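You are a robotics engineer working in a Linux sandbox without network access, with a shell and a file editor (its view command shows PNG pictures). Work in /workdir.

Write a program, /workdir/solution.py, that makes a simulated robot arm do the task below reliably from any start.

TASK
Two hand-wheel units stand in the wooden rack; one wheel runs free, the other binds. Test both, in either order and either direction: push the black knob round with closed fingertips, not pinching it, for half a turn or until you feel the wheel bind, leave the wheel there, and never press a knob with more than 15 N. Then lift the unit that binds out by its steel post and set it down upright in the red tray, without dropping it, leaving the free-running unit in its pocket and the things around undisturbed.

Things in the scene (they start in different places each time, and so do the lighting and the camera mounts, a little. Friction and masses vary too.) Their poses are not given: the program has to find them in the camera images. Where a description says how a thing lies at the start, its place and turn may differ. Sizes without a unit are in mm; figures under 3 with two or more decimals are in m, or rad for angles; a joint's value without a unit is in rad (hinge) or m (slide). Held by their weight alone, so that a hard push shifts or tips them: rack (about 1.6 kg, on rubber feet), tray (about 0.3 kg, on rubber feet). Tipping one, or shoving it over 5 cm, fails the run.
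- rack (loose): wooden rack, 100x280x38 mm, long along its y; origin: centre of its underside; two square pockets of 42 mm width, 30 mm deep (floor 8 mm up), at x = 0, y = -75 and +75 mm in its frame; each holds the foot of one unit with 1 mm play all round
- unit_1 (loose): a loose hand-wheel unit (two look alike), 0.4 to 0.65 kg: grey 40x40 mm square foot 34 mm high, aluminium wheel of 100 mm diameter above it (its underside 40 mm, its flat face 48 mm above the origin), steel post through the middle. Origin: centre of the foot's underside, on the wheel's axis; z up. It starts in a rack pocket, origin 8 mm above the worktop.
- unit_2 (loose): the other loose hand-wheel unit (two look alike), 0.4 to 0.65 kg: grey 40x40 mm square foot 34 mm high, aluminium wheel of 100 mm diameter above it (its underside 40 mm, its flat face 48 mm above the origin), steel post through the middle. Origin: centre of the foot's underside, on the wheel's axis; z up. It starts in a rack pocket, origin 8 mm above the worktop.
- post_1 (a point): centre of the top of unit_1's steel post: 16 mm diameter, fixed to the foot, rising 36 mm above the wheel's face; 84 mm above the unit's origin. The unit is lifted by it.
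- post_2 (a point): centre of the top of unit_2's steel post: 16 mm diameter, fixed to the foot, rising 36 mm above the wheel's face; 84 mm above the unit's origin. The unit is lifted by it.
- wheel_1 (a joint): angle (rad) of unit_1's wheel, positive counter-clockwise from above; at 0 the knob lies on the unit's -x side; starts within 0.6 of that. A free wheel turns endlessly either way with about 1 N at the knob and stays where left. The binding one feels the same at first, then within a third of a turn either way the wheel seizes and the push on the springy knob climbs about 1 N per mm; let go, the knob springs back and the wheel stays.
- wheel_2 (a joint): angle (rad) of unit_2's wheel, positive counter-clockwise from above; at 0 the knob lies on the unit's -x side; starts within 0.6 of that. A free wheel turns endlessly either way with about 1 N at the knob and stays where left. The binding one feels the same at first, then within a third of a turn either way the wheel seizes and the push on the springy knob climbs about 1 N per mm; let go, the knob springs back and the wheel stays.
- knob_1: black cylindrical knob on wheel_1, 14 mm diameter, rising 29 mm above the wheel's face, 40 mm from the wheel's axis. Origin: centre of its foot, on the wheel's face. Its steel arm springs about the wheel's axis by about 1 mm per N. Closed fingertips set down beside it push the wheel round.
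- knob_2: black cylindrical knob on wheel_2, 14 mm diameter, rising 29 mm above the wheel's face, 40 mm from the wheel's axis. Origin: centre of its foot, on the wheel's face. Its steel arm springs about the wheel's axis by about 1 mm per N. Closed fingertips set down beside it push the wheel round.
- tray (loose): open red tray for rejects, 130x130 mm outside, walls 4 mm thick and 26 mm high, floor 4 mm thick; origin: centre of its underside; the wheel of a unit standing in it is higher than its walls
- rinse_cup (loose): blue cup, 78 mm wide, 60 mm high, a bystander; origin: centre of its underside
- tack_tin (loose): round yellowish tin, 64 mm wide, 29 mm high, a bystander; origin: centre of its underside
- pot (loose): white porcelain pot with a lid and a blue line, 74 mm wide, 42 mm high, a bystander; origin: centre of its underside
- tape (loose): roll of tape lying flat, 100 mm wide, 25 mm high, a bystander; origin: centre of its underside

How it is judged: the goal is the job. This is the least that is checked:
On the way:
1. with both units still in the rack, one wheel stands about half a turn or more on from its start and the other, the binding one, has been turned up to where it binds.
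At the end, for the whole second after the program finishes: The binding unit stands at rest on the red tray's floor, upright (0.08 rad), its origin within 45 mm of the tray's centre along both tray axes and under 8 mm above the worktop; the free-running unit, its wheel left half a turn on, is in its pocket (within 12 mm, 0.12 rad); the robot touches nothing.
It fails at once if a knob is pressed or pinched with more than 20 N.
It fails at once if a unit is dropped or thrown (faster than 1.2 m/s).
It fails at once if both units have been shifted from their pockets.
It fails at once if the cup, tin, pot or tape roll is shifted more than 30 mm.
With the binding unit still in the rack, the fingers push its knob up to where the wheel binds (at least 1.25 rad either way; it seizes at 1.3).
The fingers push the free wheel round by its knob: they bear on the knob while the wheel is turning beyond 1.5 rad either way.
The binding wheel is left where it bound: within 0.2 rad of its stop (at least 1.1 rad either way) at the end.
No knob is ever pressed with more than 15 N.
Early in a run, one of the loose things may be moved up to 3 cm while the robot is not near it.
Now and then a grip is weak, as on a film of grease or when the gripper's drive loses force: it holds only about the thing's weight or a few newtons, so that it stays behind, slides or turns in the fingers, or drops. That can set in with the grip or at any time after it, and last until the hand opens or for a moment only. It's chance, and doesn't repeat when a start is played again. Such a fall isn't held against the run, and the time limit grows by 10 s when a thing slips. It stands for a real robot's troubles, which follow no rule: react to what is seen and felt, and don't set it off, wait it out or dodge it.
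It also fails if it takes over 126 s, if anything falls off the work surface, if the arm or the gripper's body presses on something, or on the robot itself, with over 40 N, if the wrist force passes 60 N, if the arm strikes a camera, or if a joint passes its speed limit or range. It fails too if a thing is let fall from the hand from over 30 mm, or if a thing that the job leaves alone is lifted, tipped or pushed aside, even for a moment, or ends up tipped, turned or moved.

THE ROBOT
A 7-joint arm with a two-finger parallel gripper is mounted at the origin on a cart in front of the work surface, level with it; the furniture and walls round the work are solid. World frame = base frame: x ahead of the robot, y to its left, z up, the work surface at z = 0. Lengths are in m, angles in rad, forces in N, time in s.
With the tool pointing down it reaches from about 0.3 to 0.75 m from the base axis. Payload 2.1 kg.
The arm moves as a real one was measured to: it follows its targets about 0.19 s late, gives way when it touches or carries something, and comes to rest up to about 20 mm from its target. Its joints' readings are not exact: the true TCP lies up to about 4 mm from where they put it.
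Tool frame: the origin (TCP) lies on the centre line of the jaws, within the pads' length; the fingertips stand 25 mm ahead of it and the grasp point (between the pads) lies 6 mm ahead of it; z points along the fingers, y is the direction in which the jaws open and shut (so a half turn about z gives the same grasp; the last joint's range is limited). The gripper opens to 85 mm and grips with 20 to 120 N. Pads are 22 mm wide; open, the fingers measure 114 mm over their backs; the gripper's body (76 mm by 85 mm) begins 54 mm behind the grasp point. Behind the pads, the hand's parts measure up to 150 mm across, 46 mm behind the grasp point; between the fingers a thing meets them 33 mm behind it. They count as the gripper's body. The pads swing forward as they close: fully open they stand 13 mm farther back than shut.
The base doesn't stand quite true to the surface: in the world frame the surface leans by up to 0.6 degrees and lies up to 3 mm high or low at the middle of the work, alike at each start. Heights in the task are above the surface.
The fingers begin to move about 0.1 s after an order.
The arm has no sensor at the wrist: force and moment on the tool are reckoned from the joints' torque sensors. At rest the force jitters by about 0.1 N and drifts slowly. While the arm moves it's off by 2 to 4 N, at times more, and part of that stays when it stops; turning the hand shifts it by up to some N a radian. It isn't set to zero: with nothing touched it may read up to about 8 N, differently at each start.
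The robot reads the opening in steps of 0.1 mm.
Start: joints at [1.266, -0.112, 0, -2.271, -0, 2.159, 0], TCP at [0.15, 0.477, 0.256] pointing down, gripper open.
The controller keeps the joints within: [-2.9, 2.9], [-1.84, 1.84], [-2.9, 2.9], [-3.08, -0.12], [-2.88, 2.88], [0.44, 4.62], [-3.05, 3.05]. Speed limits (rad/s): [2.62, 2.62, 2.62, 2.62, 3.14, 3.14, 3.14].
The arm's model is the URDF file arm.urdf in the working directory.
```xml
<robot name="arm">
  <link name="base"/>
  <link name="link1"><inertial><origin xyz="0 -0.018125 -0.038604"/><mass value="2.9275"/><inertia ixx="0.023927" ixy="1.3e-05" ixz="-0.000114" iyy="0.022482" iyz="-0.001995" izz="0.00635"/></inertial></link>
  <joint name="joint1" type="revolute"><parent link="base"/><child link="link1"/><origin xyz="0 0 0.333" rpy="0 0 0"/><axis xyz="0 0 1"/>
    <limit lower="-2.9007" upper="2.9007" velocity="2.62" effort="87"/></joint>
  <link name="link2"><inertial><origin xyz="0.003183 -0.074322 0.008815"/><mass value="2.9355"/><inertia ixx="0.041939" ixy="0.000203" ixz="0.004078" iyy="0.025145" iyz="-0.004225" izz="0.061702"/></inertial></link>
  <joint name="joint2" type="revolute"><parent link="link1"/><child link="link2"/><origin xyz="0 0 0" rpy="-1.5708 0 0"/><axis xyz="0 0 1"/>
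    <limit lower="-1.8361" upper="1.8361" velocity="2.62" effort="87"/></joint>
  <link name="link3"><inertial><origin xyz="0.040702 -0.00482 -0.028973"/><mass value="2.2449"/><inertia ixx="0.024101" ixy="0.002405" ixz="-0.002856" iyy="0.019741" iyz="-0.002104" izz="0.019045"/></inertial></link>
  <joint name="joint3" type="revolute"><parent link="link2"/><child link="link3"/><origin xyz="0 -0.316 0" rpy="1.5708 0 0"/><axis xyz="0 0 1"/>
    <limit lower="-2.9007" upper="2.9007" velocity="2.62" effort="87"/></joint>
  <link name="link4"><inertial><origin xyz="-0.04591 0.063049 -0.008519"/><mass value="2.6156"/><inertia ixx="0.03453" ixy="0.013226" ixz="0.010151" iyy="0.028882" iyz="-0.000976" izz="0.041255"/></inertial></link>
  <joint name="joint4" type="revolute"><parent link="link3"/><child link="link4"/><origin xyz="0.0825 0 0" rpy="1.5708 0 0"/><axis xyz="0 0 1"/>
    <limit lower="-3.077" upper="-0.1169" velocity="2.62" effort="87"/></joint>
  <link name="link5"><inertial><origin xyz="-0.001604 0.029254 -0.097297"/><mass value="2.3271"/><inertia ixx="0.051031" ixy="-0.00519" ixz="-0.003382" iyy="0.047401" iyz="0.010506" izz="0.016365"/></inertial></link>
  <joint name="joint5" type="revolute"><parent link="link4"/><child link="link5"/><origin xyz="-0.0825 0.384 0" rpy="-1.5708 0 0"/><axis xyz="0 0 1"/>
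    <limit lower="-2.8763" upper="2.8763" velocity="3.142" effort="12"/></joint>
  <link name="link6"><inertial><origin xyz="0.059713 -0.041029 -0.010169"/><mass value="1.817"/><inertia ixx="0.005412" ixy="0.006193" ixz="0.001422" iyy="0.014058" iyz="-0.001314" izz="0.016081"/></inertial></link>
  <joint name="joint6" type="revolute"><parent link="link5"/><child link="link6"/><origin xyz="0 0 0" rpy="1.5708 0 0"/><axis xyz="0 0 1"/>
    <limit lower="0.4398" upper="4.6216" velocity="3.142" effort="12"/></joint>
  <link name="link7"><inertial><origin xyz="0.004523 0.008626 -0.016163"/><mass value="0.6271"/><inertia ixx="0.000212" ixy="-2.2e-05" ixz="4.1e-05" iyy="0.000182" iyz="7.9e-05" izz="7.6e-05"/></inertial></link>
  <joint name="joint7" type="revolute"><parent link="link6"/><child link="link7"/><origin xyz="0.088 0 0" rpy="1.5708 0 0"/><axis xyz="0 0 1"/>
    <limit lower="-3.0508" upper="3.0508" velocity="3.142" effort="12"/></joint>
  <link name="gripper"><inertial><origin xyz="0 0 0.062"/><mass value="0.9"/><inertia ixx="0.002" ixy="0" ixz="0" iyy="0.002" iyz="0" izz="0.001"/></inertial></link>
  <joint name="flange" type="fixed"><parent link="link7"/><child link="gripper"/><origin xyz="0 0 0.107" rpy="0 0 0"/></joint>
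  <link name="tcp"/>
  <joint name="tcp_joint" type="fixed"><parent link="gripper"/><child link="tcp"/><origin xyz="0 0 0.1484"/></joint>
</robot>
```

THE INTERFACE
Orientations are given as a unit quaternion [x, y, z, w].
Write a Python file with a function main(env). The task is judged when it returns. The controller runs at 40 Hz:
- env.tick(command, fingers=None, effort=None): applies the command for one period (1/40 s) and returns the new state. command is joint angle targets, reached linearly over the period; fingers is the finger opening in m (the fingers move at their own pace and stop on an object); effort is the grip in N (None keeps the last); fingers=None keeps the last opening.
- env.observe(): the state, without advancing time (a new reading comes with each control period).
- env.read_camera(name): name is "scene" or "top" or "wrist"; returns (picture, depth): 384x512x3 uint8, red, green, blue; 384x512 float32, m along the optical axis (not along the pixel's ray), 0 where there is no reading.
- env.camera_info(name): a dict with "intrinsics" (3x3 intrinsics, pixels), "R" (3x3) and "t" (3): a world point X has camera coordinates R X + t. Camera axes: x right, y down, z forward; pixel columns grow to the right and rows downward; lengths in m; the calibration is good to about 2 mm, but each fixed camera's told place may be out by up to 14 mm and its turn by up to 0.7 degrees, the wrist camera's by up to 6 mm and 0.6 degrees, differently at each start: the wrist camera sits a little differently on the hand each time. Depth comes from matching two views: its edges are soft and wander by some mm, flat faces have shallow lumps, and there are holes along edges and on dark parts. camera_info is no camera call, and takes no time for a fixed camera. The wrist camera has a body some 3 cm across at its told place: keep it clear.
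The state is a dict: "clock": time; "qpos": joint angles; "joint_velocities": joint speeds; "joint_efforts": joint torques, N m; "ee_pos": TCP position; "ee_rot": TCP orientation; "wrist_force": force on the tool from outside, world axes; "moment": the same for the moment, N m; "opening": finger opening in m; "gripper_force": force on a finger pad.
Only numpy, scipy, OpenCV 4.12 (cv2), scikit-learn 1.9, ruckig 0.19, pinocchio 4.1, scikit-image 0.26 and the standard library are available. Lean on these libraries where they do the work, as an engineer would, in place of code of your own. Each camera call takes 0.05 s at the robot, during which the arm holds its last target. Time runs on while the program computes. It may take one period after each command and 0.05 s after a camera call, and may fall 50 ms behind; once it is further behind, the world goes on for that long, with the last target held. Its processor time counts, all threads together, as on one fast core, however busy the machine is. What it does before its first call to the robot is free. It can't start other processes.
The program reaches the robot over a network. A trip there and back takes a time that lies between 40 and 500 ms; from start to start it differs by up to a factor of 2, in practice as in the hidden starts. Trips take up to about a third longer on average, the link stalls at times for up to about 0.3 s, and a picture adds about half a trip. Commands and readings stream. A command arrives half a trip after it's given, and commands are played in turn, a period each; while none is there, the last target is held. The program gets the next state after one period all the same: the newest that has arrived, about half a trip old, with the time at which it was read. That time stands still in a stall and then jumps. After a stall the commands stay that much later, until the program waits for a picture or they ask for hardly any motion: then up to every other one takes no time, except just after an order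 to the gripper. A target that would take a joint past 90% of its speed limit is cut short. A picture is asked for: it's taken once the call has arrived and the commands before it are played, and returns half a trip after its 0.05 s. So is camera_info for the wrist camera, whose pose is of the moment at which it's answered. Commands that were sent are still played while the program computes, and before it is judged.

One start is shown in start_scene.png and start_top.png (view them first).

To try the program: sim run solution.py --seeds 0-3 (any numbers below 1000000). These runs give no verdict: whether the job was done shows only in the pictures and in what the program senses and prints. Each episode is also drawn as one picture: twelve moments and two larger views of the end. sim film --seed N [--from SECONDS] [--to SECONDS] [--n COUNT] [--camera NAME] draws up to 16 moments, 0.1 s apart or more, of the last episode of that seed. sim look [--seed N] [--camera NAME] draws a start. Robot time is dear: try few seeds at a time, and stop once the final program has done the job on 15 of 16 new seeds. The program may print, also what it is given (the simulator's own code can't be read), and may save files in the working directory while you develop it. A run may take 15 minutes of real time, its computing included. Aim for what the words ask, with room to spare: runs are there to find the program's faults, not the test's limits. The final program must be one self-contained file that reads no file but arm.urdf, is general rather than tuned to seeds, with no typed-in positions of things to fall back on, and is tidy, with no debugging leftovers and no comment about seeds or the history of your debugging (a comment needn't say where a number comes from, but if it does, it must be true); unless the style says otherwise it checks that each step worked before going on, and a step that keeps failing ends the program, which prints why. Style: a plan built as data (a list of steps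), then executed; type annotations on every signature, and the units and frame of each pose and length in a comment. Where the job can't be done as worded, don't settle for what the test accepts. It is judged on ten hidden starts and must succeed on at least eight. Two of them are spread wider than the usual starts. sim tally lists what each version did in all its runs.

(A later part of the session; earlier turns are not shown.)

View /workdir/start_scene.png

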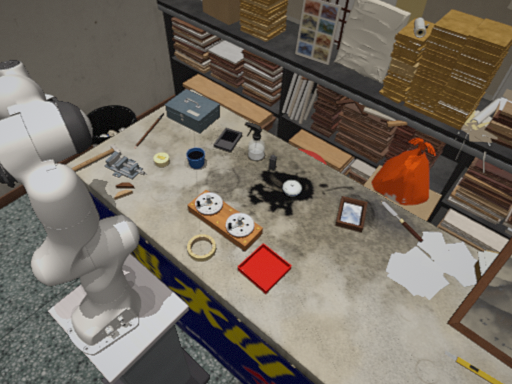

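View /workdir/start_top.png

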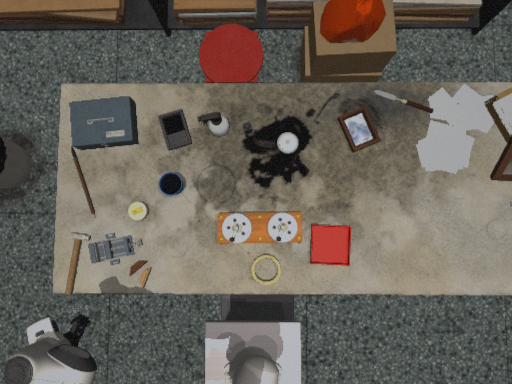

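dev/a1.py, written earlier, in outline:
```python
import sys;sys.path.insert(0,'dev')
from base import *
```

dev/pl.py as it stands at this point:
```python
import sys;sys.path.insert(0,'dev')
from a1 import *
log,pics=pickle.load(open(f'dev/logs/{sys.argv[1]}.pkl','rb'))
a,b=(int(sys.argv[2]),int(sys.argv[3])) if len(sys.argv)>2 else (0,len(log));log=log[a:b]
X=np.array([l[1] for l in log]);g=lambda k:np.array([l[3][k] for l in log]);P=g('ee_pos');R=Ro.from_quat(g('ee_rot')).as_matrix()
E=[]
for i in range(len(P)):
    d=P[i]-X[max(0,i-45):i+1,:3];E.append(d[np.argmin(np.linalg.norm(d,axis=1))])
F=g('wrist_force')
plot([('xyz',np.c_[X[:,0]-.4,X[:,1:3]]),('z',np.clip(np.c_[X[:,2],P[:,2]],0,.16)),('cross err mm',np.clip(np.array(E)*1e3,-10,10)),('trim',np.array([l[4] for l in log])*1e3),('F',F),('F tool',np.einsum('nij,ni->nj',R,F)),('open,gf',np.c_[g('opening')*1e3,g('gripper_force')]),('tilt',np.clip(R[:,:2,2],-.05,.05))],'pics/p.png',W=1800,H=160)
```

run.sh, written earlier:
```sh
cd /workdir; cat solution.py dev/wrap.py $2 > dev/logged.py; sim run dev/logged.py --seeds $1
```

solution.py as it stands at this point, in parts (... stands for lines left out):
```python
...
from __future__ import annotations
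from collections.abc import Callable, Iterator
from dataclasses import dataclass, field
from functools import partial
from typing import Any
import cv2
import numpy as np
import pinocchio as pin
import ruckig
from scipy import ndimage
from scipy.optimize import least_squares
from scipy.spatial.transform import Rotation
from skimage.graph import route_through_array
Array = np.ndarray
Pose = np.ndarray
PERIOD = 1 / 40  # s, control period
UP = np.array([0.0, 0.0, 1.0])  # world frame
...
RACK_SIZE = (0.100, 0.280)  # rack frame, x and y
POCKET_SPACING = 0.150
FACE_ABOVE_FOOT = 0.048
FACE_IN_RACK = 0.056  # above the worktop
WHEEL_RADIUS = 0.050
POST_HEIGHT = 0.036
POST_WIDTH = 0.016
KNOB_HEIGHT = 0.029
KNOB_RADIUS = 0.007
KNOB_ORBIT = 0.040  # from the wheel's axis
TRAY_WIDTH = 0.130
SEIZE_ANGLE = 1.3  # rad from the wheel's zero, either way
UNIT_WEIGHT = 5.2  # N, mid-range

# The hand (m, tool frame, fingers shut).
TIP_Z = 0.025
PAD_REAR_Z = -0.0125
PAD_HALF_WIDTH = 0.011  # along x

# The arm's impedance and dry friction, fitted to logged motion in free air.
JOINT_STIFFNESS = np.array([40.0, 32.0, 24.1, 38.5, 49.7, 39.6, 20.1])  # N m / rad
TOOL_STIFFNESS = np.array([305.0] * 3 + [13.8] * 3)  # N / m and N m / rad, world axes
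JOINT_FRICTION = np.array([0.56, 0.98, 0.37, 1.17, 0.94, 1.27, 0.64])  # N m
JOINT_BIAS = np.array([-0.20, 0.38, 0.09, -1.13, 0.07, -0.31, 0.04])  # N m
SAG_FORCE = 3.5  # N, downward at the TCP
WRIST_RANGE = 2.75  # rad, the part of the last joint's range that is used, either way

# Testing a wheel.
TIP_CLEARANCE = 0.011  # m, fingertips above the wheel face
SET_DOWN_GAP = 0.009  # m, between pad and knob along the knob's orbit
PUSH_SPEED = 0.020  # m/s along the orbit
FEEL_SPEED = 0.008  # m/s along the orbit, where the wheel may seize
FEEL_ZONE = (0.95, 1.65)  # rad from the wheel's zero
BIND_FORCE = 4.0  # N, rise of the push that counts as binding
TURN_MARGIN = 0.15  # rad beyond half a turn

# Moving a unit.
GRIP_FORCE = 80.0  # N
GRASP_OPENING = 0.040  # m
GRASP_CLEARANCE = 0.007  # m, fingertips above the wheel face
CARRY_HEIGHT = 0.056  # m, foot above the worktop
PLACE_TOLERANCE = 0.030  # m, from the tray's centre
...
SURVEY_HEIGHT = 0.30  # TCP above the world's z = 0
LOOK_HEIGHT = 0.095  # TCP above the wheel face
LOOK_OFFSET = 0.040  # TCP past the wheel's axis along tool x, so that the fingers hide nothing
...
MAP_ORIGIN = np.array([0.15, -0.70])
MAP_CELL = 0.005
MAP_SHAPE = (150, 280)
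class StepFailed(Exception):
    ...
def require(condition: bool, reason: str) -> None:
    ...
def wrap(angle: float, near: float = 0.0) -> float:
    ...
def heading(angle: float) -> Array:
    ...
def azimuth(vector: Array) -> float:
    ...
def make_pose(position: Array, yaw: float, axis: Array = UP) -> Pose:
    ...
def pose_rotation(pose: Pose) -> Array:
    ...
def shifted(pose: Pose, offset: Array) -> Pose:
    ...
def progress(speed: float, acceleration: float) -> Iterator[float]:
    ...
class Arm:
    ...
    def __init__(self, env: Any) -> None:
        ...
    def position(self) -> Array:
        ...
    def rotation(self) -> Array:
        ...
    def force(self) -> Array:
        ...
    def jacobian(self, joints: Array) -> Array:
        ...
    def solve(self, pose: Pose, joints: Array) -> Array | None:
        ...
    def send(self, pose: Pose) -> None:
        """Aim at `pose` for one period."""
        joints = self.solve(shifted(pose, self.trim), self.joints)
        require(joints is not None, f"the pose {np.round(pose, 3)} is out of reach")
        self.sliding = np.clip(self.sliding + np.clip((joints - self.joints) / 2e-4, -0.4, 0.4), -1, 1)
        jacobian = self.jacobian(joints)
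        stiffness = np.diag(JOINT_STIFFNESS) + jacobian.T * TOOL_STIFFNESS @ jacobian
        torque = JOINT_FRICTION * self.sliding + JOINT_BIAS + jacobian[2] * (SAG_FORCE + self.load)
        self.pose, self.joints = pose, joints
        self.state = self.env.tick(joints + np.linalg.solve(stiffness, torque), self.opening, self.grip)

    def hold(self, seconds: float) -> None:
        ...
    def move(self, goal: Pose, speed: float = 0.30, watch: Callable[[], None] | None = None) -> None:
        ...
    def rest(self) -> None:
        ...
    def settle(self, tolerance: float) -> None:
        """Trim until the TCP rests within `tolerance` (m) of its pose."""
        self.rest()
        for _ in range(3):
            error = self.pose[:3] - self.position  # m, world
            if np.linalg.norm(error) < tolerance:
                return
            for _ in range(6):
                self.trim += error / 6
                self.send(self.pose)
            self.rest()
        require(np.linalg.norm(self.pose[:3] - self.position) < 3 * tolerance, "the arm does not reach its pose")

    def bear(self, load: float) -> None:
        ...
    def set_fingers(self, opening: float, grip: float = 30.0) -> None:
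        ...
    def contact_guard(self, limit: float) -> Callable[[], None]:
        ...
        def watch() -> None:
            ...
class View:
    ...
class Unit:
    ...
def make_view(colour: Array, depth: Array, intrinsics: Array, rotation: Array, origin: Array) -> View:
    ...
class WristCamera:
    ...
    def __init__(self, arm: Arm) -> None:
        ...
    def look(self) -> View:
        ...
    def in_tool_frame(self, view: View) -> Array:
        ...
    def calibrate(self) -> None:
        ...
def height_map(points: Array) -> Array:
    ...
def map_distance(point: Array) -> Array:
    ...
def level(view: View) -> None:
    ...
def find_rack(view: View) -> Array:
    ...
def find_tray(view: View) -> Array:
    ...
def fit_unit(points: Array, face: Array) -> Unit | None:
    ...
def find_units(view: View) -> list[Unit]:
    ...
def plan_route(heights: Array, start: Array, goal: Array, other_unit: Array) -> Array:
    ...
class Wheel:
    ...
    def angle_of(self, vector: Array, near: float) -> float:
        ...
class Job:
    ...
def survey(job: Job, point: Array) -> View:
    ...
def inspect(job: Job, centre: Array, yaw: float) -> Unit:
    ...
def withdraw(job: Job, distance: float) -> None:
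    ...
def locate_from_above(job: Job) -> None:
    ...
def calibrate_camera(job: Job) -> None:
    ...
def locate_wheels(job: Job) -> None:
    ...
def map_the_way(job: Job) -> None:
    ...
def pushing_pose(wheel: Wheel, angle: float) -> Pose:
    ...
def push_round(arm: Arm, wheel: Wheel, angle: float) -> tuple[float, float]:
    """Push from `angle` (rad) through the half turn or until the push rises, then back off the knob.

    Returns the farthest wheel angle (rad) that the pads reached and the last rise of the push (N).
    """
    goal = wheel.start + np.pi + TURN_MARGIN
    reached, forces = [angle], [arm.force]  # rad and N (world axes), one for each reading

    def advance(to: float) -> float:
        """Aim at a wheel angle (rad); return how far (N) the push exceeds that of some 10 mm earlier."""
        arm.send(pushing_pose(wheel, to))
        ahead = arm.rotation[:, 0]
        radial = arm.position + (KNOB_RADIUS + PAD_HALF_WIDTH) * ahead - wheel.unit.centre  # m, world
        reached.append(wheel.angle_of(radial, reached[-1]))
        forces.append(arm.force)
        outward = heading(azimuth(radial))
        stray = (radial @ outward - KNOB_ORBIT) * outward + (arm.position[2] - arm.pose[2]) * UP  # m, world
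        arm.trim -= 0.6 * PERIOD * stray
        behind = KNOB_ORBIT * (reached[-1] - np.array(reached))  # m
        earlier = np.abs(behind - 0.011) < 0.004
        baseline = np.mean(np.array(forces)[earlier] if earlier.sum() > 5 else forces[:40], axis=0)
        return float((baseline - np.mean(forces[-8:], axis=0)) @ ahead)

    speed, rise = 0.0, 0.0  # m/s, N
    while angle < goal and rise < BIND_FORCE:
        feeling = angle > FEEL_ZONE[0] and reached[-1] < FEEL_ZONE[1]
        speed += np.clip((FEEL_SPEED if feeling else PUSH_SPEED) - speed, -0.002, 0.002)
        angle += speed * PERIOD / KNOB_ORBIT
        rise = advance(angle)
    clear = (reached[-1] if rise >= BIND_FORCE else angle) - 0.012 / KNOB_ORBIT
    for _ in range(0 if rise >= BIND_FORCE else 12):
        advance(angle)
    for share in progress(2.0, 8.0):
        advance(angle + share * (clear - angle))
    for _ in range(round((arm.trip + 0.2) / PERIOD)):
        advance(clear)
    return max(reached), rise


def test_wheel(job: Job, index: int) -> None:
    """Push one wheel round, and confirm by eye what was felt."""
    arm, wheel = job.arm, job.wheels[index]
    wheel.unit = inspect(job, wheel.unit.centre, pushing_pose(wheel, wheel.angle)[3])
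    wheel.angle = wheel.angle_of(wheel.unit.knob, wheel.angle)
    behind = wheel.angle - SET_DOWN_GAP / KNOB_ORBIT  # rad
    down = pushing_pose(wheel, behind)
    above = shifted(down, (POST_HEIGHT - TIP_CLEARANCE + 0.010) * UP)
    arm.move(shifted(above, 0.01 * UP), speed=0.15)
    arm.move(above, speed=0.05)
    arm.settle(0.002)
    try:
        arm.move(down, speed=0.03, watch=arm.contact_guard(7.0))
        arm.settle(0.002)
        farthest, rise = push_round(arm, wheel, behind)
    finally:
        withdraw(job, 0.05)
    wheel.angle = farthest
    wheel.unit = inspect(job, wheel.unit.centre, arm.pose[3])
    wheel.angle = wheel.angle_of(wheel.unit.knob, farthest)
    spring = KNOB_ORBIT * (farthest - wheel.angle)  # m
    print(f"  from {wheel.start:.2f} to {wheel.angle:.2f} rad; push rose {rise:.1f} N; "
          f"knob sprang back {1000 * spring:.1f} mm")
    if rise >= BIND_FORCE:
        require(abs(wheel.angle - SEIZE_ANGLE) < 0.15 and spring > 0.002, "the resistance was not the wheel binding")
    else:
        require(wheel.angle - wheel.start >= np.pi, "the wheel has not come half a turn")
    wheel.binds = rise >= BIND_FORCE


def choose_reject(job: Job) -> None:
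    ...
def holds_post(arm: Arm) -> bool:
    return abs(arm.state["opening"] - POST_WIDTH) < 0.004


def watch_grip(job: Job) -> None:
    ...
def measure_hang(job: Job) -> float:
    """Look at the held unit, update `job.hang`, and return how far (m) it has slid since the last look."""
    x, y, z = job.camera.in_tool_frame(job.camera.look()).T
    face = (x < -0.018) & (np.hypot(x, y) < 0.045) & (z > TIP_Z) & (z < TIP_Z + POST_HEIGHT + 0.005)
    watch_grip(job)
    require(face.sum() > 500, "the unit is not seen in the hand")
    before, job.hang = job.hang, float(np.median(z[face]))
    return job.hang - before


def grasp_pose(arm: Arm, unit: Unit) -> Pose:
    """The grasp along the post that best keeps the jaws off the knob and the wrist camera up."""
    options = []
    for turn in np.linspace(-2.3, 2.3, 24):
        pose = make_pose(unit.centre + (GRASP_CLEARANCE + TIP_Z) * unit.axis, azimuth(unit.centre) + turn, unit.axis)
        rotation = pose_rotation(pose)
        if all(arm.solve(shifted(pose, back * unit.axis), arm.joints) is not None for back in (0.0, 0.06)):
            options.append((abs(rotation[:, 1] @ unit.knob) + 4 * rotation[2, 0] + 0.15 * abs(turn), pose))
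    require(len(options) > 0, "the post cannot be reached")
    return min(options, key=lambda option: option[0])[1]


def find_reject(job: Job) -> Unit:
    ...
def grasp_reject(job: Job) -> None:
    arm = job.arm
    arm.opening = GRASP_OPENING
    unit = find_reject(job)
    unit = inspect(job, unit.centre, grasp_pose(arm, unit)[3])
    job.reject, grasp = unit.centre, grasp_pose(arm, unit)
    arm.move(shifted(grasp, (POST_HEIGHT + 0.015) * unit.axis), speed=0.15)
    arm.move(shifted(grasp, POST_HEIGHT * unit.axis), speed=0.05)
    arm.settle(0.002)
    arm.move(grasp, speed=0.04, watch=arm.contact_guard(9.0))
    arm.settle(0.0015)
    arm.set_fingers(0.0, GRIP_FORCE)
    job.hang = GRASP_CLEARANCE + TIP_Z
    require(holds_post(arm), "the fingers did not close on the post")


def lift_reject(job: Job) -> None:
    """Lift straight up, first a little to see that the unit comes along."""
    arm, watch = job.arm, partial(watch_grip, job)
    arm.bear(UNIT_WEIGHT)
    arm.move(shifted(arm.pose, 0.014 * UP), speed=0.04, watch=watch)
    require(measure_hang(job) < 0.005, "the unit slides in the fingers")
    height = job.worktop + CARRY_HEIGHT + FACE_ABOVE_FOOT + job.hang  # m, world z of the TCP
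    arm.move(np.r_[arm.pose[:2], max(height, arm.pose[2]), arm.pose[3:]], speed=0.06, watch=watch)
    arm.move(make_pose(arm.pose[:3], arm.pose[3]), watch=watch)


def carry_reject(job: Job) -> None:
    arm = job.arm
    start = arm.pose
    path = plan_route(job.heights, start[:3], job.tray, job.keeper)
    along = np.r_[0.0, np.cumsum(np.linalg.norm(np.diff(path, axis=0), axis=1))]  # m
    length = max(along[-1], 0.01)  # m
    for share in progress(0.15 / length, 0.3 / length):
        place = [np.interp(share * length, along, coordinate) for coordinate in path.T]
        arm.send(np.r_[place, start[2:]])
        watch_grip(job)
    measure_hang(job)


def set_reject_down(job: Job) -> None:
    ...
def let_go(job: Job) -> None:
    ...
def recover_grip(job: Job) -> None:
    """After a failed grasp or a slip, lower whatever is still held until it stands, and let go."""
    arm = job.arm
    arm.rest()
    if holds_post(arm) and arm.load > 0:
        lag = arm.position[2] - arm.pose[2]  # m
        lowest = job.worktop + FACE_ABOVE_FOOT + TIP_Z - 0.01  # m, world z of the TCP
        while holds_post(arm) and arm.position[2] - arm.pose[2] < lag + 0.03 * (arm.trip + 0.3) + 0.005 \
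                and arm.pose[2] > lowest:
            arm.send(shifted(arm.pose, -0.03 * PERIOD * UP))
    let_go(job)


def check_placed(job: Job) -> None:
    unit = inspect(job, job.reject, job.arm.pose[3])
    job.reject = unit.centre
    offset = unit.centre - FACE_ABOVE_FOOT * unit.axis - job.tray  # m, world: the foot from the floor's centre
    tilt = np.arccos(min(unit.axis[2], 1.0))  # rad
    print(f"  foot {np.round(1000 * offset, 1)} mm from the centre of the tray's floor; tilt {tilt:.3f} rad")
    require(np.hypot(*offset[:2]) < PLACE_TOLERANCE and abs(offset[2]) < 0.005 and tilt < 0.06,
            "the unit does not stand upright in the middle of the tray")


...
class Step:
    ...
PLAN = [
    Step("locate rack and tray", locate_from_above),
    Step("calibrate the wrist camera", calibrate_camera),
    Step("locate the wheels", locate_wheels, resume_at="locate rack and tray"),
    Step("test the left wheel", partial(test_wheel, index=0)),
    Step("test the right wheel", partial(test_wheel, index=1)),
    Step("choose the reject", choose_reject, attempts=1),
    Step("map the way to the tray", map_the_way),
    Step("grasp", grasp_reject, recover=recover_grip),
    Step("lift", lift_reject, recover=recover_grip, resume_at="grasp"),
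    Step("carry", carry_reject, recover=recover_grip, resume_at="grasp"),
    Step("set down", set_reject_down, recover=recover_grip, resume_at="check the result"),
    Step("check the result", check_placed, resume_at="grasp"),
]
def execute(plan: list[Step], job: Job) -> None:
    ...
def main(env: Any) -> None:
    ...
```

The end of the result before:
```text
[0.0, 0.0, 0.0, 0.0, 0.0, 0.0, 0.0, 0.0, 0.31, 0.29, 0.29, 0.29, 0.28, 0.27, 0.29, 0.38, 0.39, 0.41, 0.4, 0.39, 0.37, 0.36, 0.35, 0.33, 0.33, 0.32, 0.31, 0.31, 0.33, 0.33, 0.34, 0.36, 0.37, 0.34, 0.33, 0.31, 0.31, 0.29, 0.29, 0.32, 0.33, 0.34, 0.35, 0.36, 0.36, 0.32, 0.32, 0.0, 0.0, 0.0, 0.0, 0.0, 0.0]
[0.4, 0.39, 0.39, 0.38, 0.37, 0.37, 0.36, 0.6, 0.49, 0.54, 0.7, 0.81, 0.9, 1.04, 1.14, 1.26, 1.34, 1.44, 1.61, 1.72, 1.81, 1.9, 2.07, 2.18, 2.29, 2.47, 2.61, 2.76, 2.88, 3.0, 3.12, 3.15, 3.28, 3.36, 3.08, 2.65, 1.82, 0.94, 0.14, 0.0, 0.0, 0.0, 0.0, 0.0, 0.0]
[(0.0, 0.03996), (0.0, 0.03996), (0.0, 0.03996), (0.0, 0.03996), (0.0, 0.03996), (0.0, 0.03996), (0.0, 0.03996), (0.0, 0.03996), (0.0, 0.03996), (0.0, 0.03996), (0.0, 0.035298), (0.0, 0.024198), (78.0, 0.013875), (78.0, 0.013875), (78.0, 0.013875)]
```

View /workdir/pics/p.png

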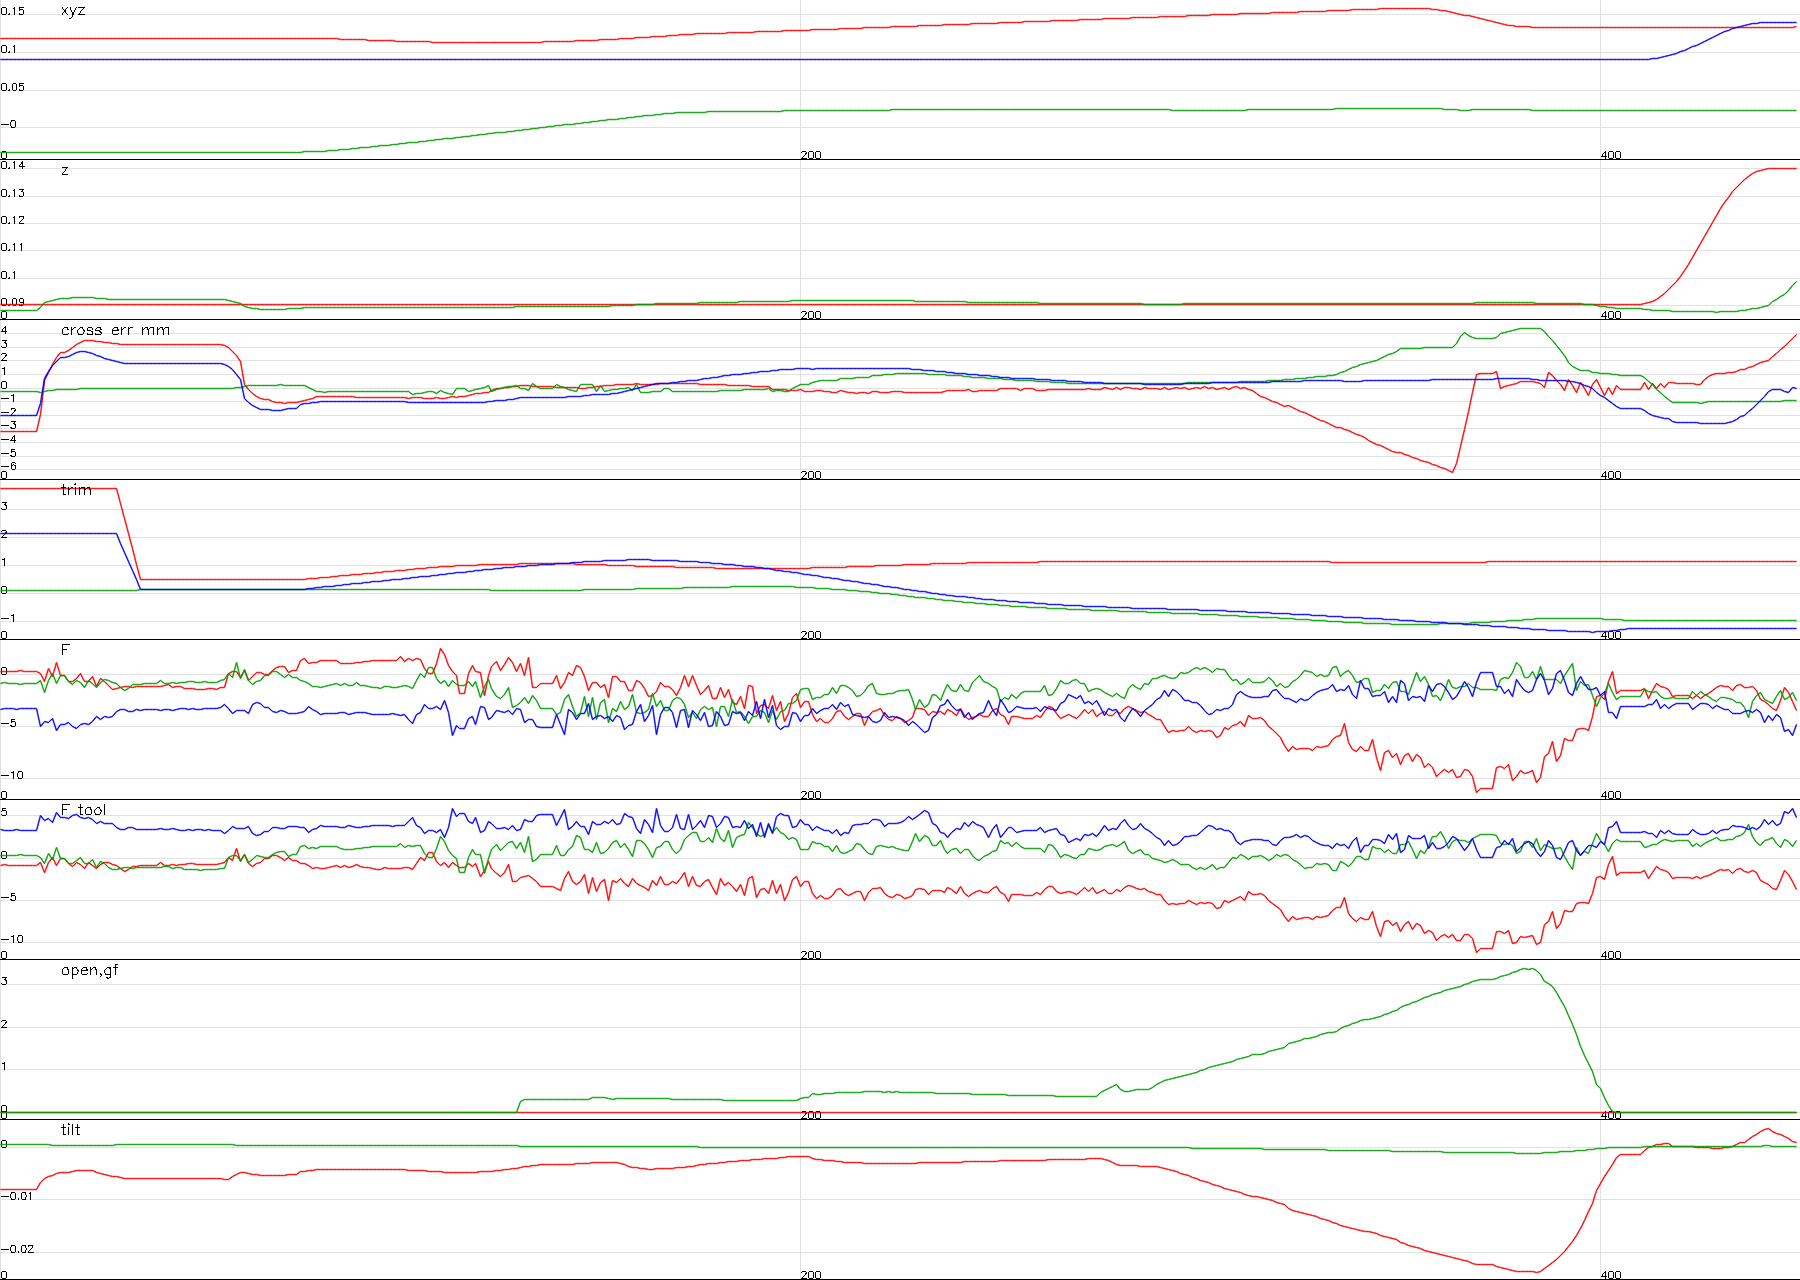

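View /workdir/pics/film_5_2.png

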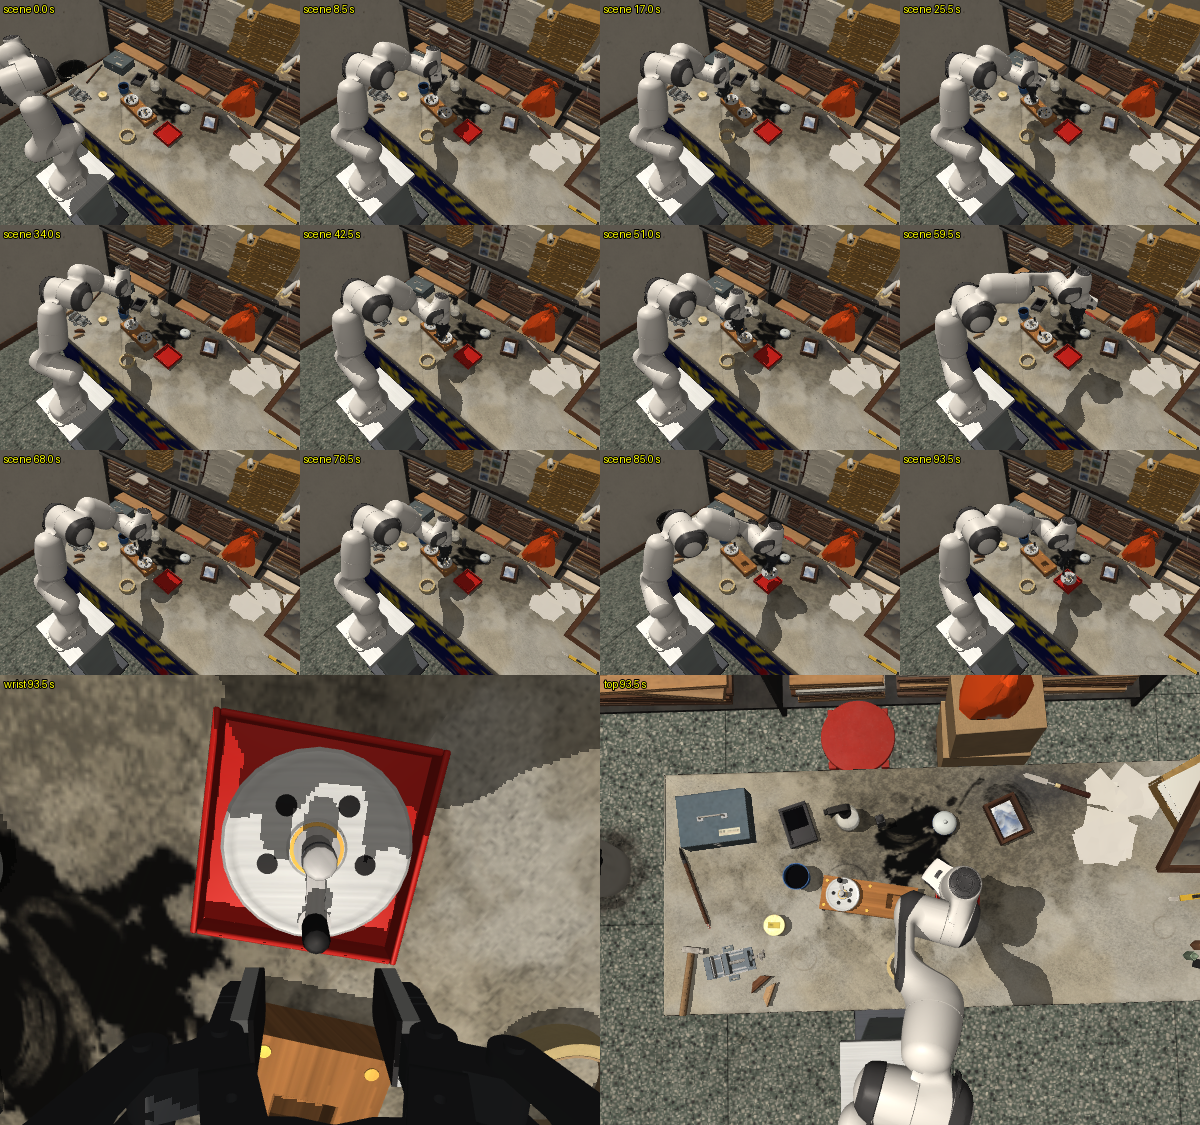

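```bash
cd /workdir; cat > dev/a7.py <<'E'
import sys;sys.path.insert(0,'dev')
from a1 import *
from scipy.optimize import least_squares
from scipy.ndimage import median_filter
np.set_printoptions(precision=3,suppress=True,linewidth=150)
data=[];nk=0
L0=pickle.load(open('dev/logs/0.pkl','rb'))[0]
for log,wt in ((pickle.load(open('dev/p2_0.pkl','rb'))[0][130:820],.5),(pickle.load(open('dev/p2_0.pkl','rb'))[0][960:],.5),(L0[160:1200],1),(L0[1200:2050],1),(L0[2200:2760],1),(L0[2850:3080],1)):
  Q=np.array([l[2] for l in log]);g=lambda k:np.array([l[3][k] for l in log])
  q=g('qpos');t=g('clock');v=g('joint_velocities');gf=g('gripper_force')
  ts=np.arange(len(t))/40+median_filter(t-np.arange(len(t))/40,31)
  T=np.arange(t[0]+.8,t[-1],.05);q=np.stack([np.interp(T,t,q[:,j]) for j in range(7)],1);gf=np.interp(T,t,gf)
  J=np.array([jac(x) for x in q]);A=np.einsum('nki,nkj->nij',J[:,:3],J[:,:3]);B=np.einsum('nki,nkj->nij',J[:,3:],J[:,3:])
  ext=[]
  for x,j,f in zip(q,J,gf):
    R=fk(x)[1];Fo=np.array([0,0,-6.1]) if f>50 else -2.1*f*R[:,0];ext.append(j.T@np.r_[Fo,np.cross(R[:,2]*.015,Fo)])
  kn=np.arange(T[0],T[-1]+3,3.);sp=np.abs(np.gradient(q,axis=0)*20)[:,:6].max(1);w=wt/(1+(sp/.1)**2)
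  data.append((T,q,ts,Q,A,B,J,kn,nk,w,np.array(ext)));nk+=len(kn)
def sim(P):
  R=[]
  for T,q,ts,Q,A,B,J,kn,o,w,ext in data:
    kq=P[:,:7];f=P[:,10:17];b=P[:,17:24];tau=P[:,9]
    Qd=np.array([np.stack([np.interp(T-np.interp(T,kn,p[25+o:25+o+len(kn)]),ts,Q[:,j]) for j in range(7)],1) for p in P])
    x=np.tile(q[0],(len(P),1));out=[];v=np.zeros_like(x)
    for i in range(len(T)):
      K=kq[:,:,None]*np.eye(7)+P[:,7,None,None]*A[i]+P[:,8,None,None]*B[i]
      u=np.einsum('nij,nj->ni',K,Qd[:,i]-x)-b-P[:,24,None]*J[i,2]+ext[i];H=K*(abs(tau[:,None,None])+.05)
      for it in range(12):
        for j in range(7):
          r=u[:,j]-(H[:,j]*v).sum(1)+H[:,j,j]*v[:,j];v[:,j]=np.sign(r)*np.maximum(abs(r)-f[:,j],0)/H[:,j,j]
      x=x+v*.05;out.append(x)
    e=(np.stack(out,1)-q);ec=np.einsum('tkj,ntj->ntk',J[:,:3],e)*2;e[...,6]*=.2
    R.append((np.concatenate([e,ec],2)*w[:,None]).reshape(len(P),-1))
  return np.hstack(R)*1e3
p0=np.r_[np.array([40,32,24,38,50,40,20,305,13.8])*1.3,.12,np.array([.56,.98,.37,1.17,.94,1.27,.64])*1.2,np.zeros(7),3,np.full(nk,.47)]
W=np.r_[np.full(7,.3),0,0,0,np.zeros(7),np.full(7,20),0,np.full(nk,50)]
def jf(p):
  h=np.maximum(abs(p),1)*2e-3;r=sim(np.vstack([p,p+np.diag(h)]));return np.vstack([((r[1:]-r[0])/h[:,None]).T,np.diag(W)])
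r=least_squares(lambda p:np.r_[sim(p[None])[0],W*(p-p0)],p0,jac=jf,loss='soft_l1',f_scale=1.5,max_nfev=40,x_scale='jac');p=r.x
print('kq',p[:7],'kx kr tau',p[7:10],'\nf',p[10:17],'\nb',p[17:25],'\nd',p[25:]);e=sim(p[None])[0].reshape(-1,10);print(e.std(0))
E
time python dev/a7.py
```

```text
kq [43.725 29.059 44.452 37.723 54.023 48.45  25.457] kx kr tau [456.111  13.314   0.099] 
f [0.509 1.247 0.391 1.089 1.075 1.454 0.734] 
b [-0.21  -0.266 -0.01  -0.575 -0.062  0.022  0.059  3.41 ] 
d [0.423 0.441 0.418 0.437 0.406 0.462 0.349 0.423 0.483 0.467 0.483 0.458 0.585 0.555 0.47  0.531 0.592 0.585 0.543 0.565 0.646 0.614 0.663 0.787
 0.954 0.501 0.575 0.68  0.57  0.651 0.658 0.643 0.699 0.485 0.545 0.61  0.608 0.516 0.594 0.513 0.577 0.6   0.552 0.467]
[1.907 2.067 0.975 2.277 0.397 2.193 0.884 1.881 1.813 1.795]
/workdir/dev/a7.py:30: RuntimeWarning: overflow encountered in add
  r=u[:,j]-(H[:,j]*v).sum(1)+H[:,j,j]*v[:,j];v[:,j]=np.sign(r)*np.maximum(abs(r)-f[:,j],0)/H[:,j,j]
numpy/_core/_methods.py:51: RuntimeWarning: invalid value encountered in reduce
  return umr_sum(a, axis, dtype, out, keepdims, initial, where)

real	3m10.523s
user	3m36.289s
sys	0m1.123s
```

```bash
cd /workdir; python - <<'E'
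import re
s=open('solution.py').read()
def rep(a,b):
    global s
    assert s.count(a)==1,a
    s=s.replace(a,b)
a=s.index('JOINT_STIFFNESS = ');b=s.index('WRIST_RANGE = ')
s=s[:a]+'''JOINT_STIFFNESS = np.array([43.7, 29.1, 44.5, 37.7, 54.0, 48.5, 25.5])  # N m / rad
TOOL_STIFFNESS = np.array([456.0] * 3 + [13.3] * 3)  # N / m and N m / rad, world axes
JOINT_FRICTION = np.array([0.51, 1.25, 0.39, 1.09, 1.08, 1.45, 0.73])  # N m
JOINT_BIAS = np.array([-0.21, -0.27, -0.01, -0.58, -0.06, 0.02, 0.06])  # N m
SAG_FORCE = 3.4  # N, downward at the TCP
FRICTION_SHARE = 0.93  # the part of the friction that is made up for
'''+s[b:]
rep("fitted to logged motion in free air","fitted to logs of its motion")
rep("torque = JOINT_FRICTION * self.sliding + JOINT_BIAS + jacobian[2] * (SAG_FORCE + self.load)","torque = FRICTION_SHARE * JOINT_FRICTION * self.sliding + JOINT_BIAS + jacobian[2] * (SAG_FORCE + self.load)")
rep("self.trim += error / 6","self.trim += 0.7 * error / 6")
rep("PUSH_SPEED = 0.020","PUSH_SPEED = 0.022");rep("FEEL_SPEED = 0.008","FEEL_SPEED = 0.011")
rep("FEEL_ZONE = (0.95, 1.65)","FEEL_ZONE = (1.0, 1.55)")
rep("BIND_FORCE = 4.0  # N, rise of the push that counts as binding","BIND_FORCE = 4.0  # N, the push that counts as binding")
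rep("TURN_MARGIN = 0.15","TURN_MARGIN = 0.17")
rep('''or until the push rises, then back off the knob.

    Returns the farthest wheel angle (rad) that the pads reached and the last rise of the push (N).
''','''or until the wheel resists, then back off the knob.

    Returns the farthest wheel angle (rad) that the pads reached and the hardest push (N).
''')
rep('''        """Aim at a wheel angle (rad); return how far (N) the push exceeds that of some 10 mm earlier."""
''','''        """Aim at a wheel angle (rad) and return the push (N).

        The pad force reads half of a push on the pads' side. Should the knob bear on another part
        of the fingers, the push shows as a rise of the wrist force over the last 11 mm or so.
        """
''')
a=s.index('        return float((baseline');b=s.index('def test_wheel')
s=s[:a]+'''        rise = (baseline - np.mean(forces[-8:], axis=0)) @ ahead  # N
        return float(max(2 * arm.state["gripper_force"], rise - 1.0))

    speed, push = 0.0, 0.0  # m/s, N
    while angle < goal and push < BIND_FORCE:
        feeling = angle > FEEL_ZONE[0] and reached[-1] < FEEL_ZONE[1]
        speed += np.clip((FEEL_SPEED if feeling else PUSH_SPEED) - speed, -0.002, 0.002)
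        angle += speed * PERIOD / KNOB_ORBIT
        push = max(push, advance(angle))
    clear = (angle if push < BIND_FORCE else reached[-1]) - 0.012 / KNOB_ORBIT  # rad
    dwell = [0.0] * (14 if push < BIND_FORCE else 0)
    for share in dwell + list(progress(2.0, 8.0)) + [1.0] * round(arm.trip / PERIOD):
        push = max(push, advance(angle + share * (clear - angle)))
    return max(reached), push


'''+s[b:]
rep('''    arm.settle(0.002)
    try:
        arm.move(down, speed=0.03, watch=arm.contact_guard(7.0))
        arm.settle(0.002)
        farthest, rise = push_round''','''    arm.settle(0.003)
    try:
        arm.move(down, speed=0.03, watch=arm.contact_guard(7.0))
        arm.settle(0.004)
        farthest, push = push_round''')
rep("push rose {rise:.1f} N","hardest push {push:.1f} N")
rep("    if rise >= BIND_FORCE:\n        require(abs","    if push >= BIND_FORCE:\n        require(abs")
rep("wheel.binds = rise >=","wheel.binds = push >=")
rep("    return abs(arm.state[\"opening\"] - POST_WIDTH) < 0.004","    return abs(arm.state[\"opening\"] - POST_WIDTH) < 0.006")
rep('''    arm.settle(0.002)
    arm.move(grasp, speed=0.04, watch=arm.contact_guard(9.0))
    arm.settle(0.0015)''','''    arm.settle(0.004)
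    arm.move(grasp, speed=0.04, watch=arm.contact_guard(9.0))
    arm.settle(0.002)''')
a=s.index('    height = job.worktop + CARRY');b=s.index('def carry_reject')
s=s[:a]+'''    for _ in range(2):
        height = job.worktop + CARRY_HEIGHT + FACE_ABOVE_FOOT + job.hang  # m, world z of the TCP
        arm.move(np.r_[arm.pose[:2], max(height, arm.pose[2]), arm.pose[3:]], speed=0.06, watch=watch)
        if arm.pose[4:].any():
            arm.move(make_pose(arm.pose[:3], arm.pose[3]), watch=watch)
        if measure_hang(job) < 0.003:
            return
    raise StepFailed("the unit keeps sliding in the fingers")


'''+s[b:]
rep('''    length = max(along[-1], 0.01)  # m
''','''    length = max(along[-1], 0.01)  # m
    watch_contact = arm.contact_guard(10.0)
''')
rep('''        watch_grip(job)
    measure_hang(job)''','''        watch_grip(job)
        watch_contact()
    measure_hang(job)''')
a=s.index('        lag = arm.position[2]');b=s.index('def check_placed')
s=s[:a]+'''        speed, delay = 0.025, arm.trip + 0.3  # m/s, s
        usual_lag = arm.position[2] - arm.pose[2] + speed * delay  # m, of the readings in a free descent
        while holds_post(arm) and arm.position[2] - arm.pose[2] < usual_lag + 0.004:
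            arm.send(shifted(arm.pose, -speed * PERIOD * UP))
        arm.move(np.r_[arm.pose[:2], arm.position[2], arm.pose[3:]])
    let_go(job)


'''+s[b:]
rep('''    job.reject, grasp = unit.centre, grasp_pose(arm, unit)
''','''    job.reject, grasp = unit.centre, grasp_pose(arm, unit)
''')
rep('''    options = []
    for turn in''','''    axis = unit.axis if unit.axis[2] < np.cos(0.03) else UP
    options = []
    for turn in''')
rep("pose = make_pose(unit.centre + (GRASP_CLEARANCE + TIP_Z) * unit.axis, azimuth(unit.centre) + turn, unit.axis)","pose = make_pose(unit.centre + (GRASP_CLEARANCE + TIP_Z) * axis, azimuth(unit.centre) + turn, axis)")
rep("back * unit.axis","back * axis")
open('solution.py','w').write(s)
E
bash dev/run.sh 10-13; python dev/pl.py 1
```

View /workdir/pics/p.png

```text
seed 10: ran (74.31 s, 0.67 s of it while the program computed)
  peaks (forces smoothed over 0.04 s; joint_speed as a share of its limit): {'wrist_N': 5.79, 'joint_speed': 0.48}
  printed:
      0.2 s  locate rack and tray
      0.2 s  calibrate the wrist camera
      4.1 s  locate the wheels
      5.5 s  test the left wheel
      from 0.33 to 3.54 rad; hardest push 2.4 N; knob sprang back 1.8 mm
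     25.0 s  test the right wheel
      from 0.33 to 1.32 rad; hardest push 5.6 N; knob sprang back 8.9 mm
     41.7 s  choose the reject
     41.7 s  map the way to the tray
     46.5 s  grasp
     57.0 s  lift
     62.0 s  carry
     66.4 s  set down
     70.8 s  check the result
      foot [-0.9  0.6 -1.7] mm from the centre of the tray's floor; tilt 0.011 rad
     72.7 s  done
    log 3 trip 0.1583
seed 11: ran (74.08 s, 0.63 s of it while the program computed)
  peaks (forces smoothed over 0.04 s; joint_speed as a share of its limit): {'wrist_N': 6.53, 'joint_speed': 0.55}
  printed:
      0.2 s  locate rack and tray
      0.2 s  calibrate the wrist camera
      3.7 s  locate the wheels
      5.3 s  test the left wheel
      from 0.38 to 1.31 rad; hardest push 6.2 N; knob sprang back 9.5 mm
     20.6 s  test the right wheel
      from 0.29 to 3.49 rad; hardest push 1.0 N; knob sprang back 2.6 mm
     39.7 s  choose the reject
     39.7 s  map the way to the tray
     45.4 s  grasp
     55.6 s  lift
     59.7 s  carry
     66.1 s  set down
     70.7 s  check the result
      foot [-1.6 -0.8 -1.9] mm from the centre of the tray's floor; tilt 0.007 rad
     72.4 s  done
    log 4 trip 0.1833
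seed 12: ran (77.18 s, 0.77 s of it while the program computed)
  peaks (forces smoothed over 0.04 s; joint_speed as a share of its limit): {'wrist_N': 7.09, 'joint_speed': 0.5}
  printed:
      0.2 s  locate rack and tray
      0.2 s  calibrate the wrist camera
      4.2 s  locate the wheels
      5.8 s  test the left wheel
      from 0.26 to 3.50 rad; hardest push 1.2 N; knob sprang back 2.1 mm
     25.4 s  test the right wheel
      from 0.13 to 1.31 rad; hardest push 6.6 N; knob sprang back 9.7 mm
     43.7 s  choose the reject
     43.7 s  map the way to the tray
     49.3 s  grasp
     60.2 s  lift
     64.8 s  carry
     68.8 s  set down
     73.6 s  check the result
      foot [-3.3 -0.7 -1.3] mm from the centre of the tray's floor; tilt 0.006 rad
     75.4 s  done
    log 2 trip 0.1917
seed 13: ran (71.02 s, 0.68 s of it while the program computed)
  peaks (forces smoothed over 0.04 s; joint_speed as a share of its limit): {'wrist_N': 6.08, 'joint_speed': 0.45}
  printed:
      0.1 s  locate rack and tray
      0.1 s  calibrate the wrist camera
      3.7 s  locate the wheels
      5.1 s  test the left wheel
      from 0.03 to 3.25 rad; hardest push 0.9 N; knob sprang back 1.9 mm
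     24.3 s  test the right wheel
      from 0.35 to 1.32 rad; hardest push 5.6 N; knob sprang back 7.8 mm
     39.3 s  choose the reject
     39.3 s  map the way to the tray
     44.0 s  grasp
     54.3 s  lift
     59.0 s  carry
     63.2 s  set down
     67.7 s  check the result
      foot [-4.9  1.3 -1.6] mm from the centre of the tray's floor; tilt 0.014 rad
     69.3 s  done
    log 1 trip 0.1333
seed 10 drawn, picture: /workdir/pics/film_9_10.png
seed 11 drawn, picture: /workdir/pics/film_9_11.png
seed 12 drawn, picture: /workdir/pics/film_9_12.png
seed 13 drawn, picture: /workdir/pics/film_9_13.png
4 run
```

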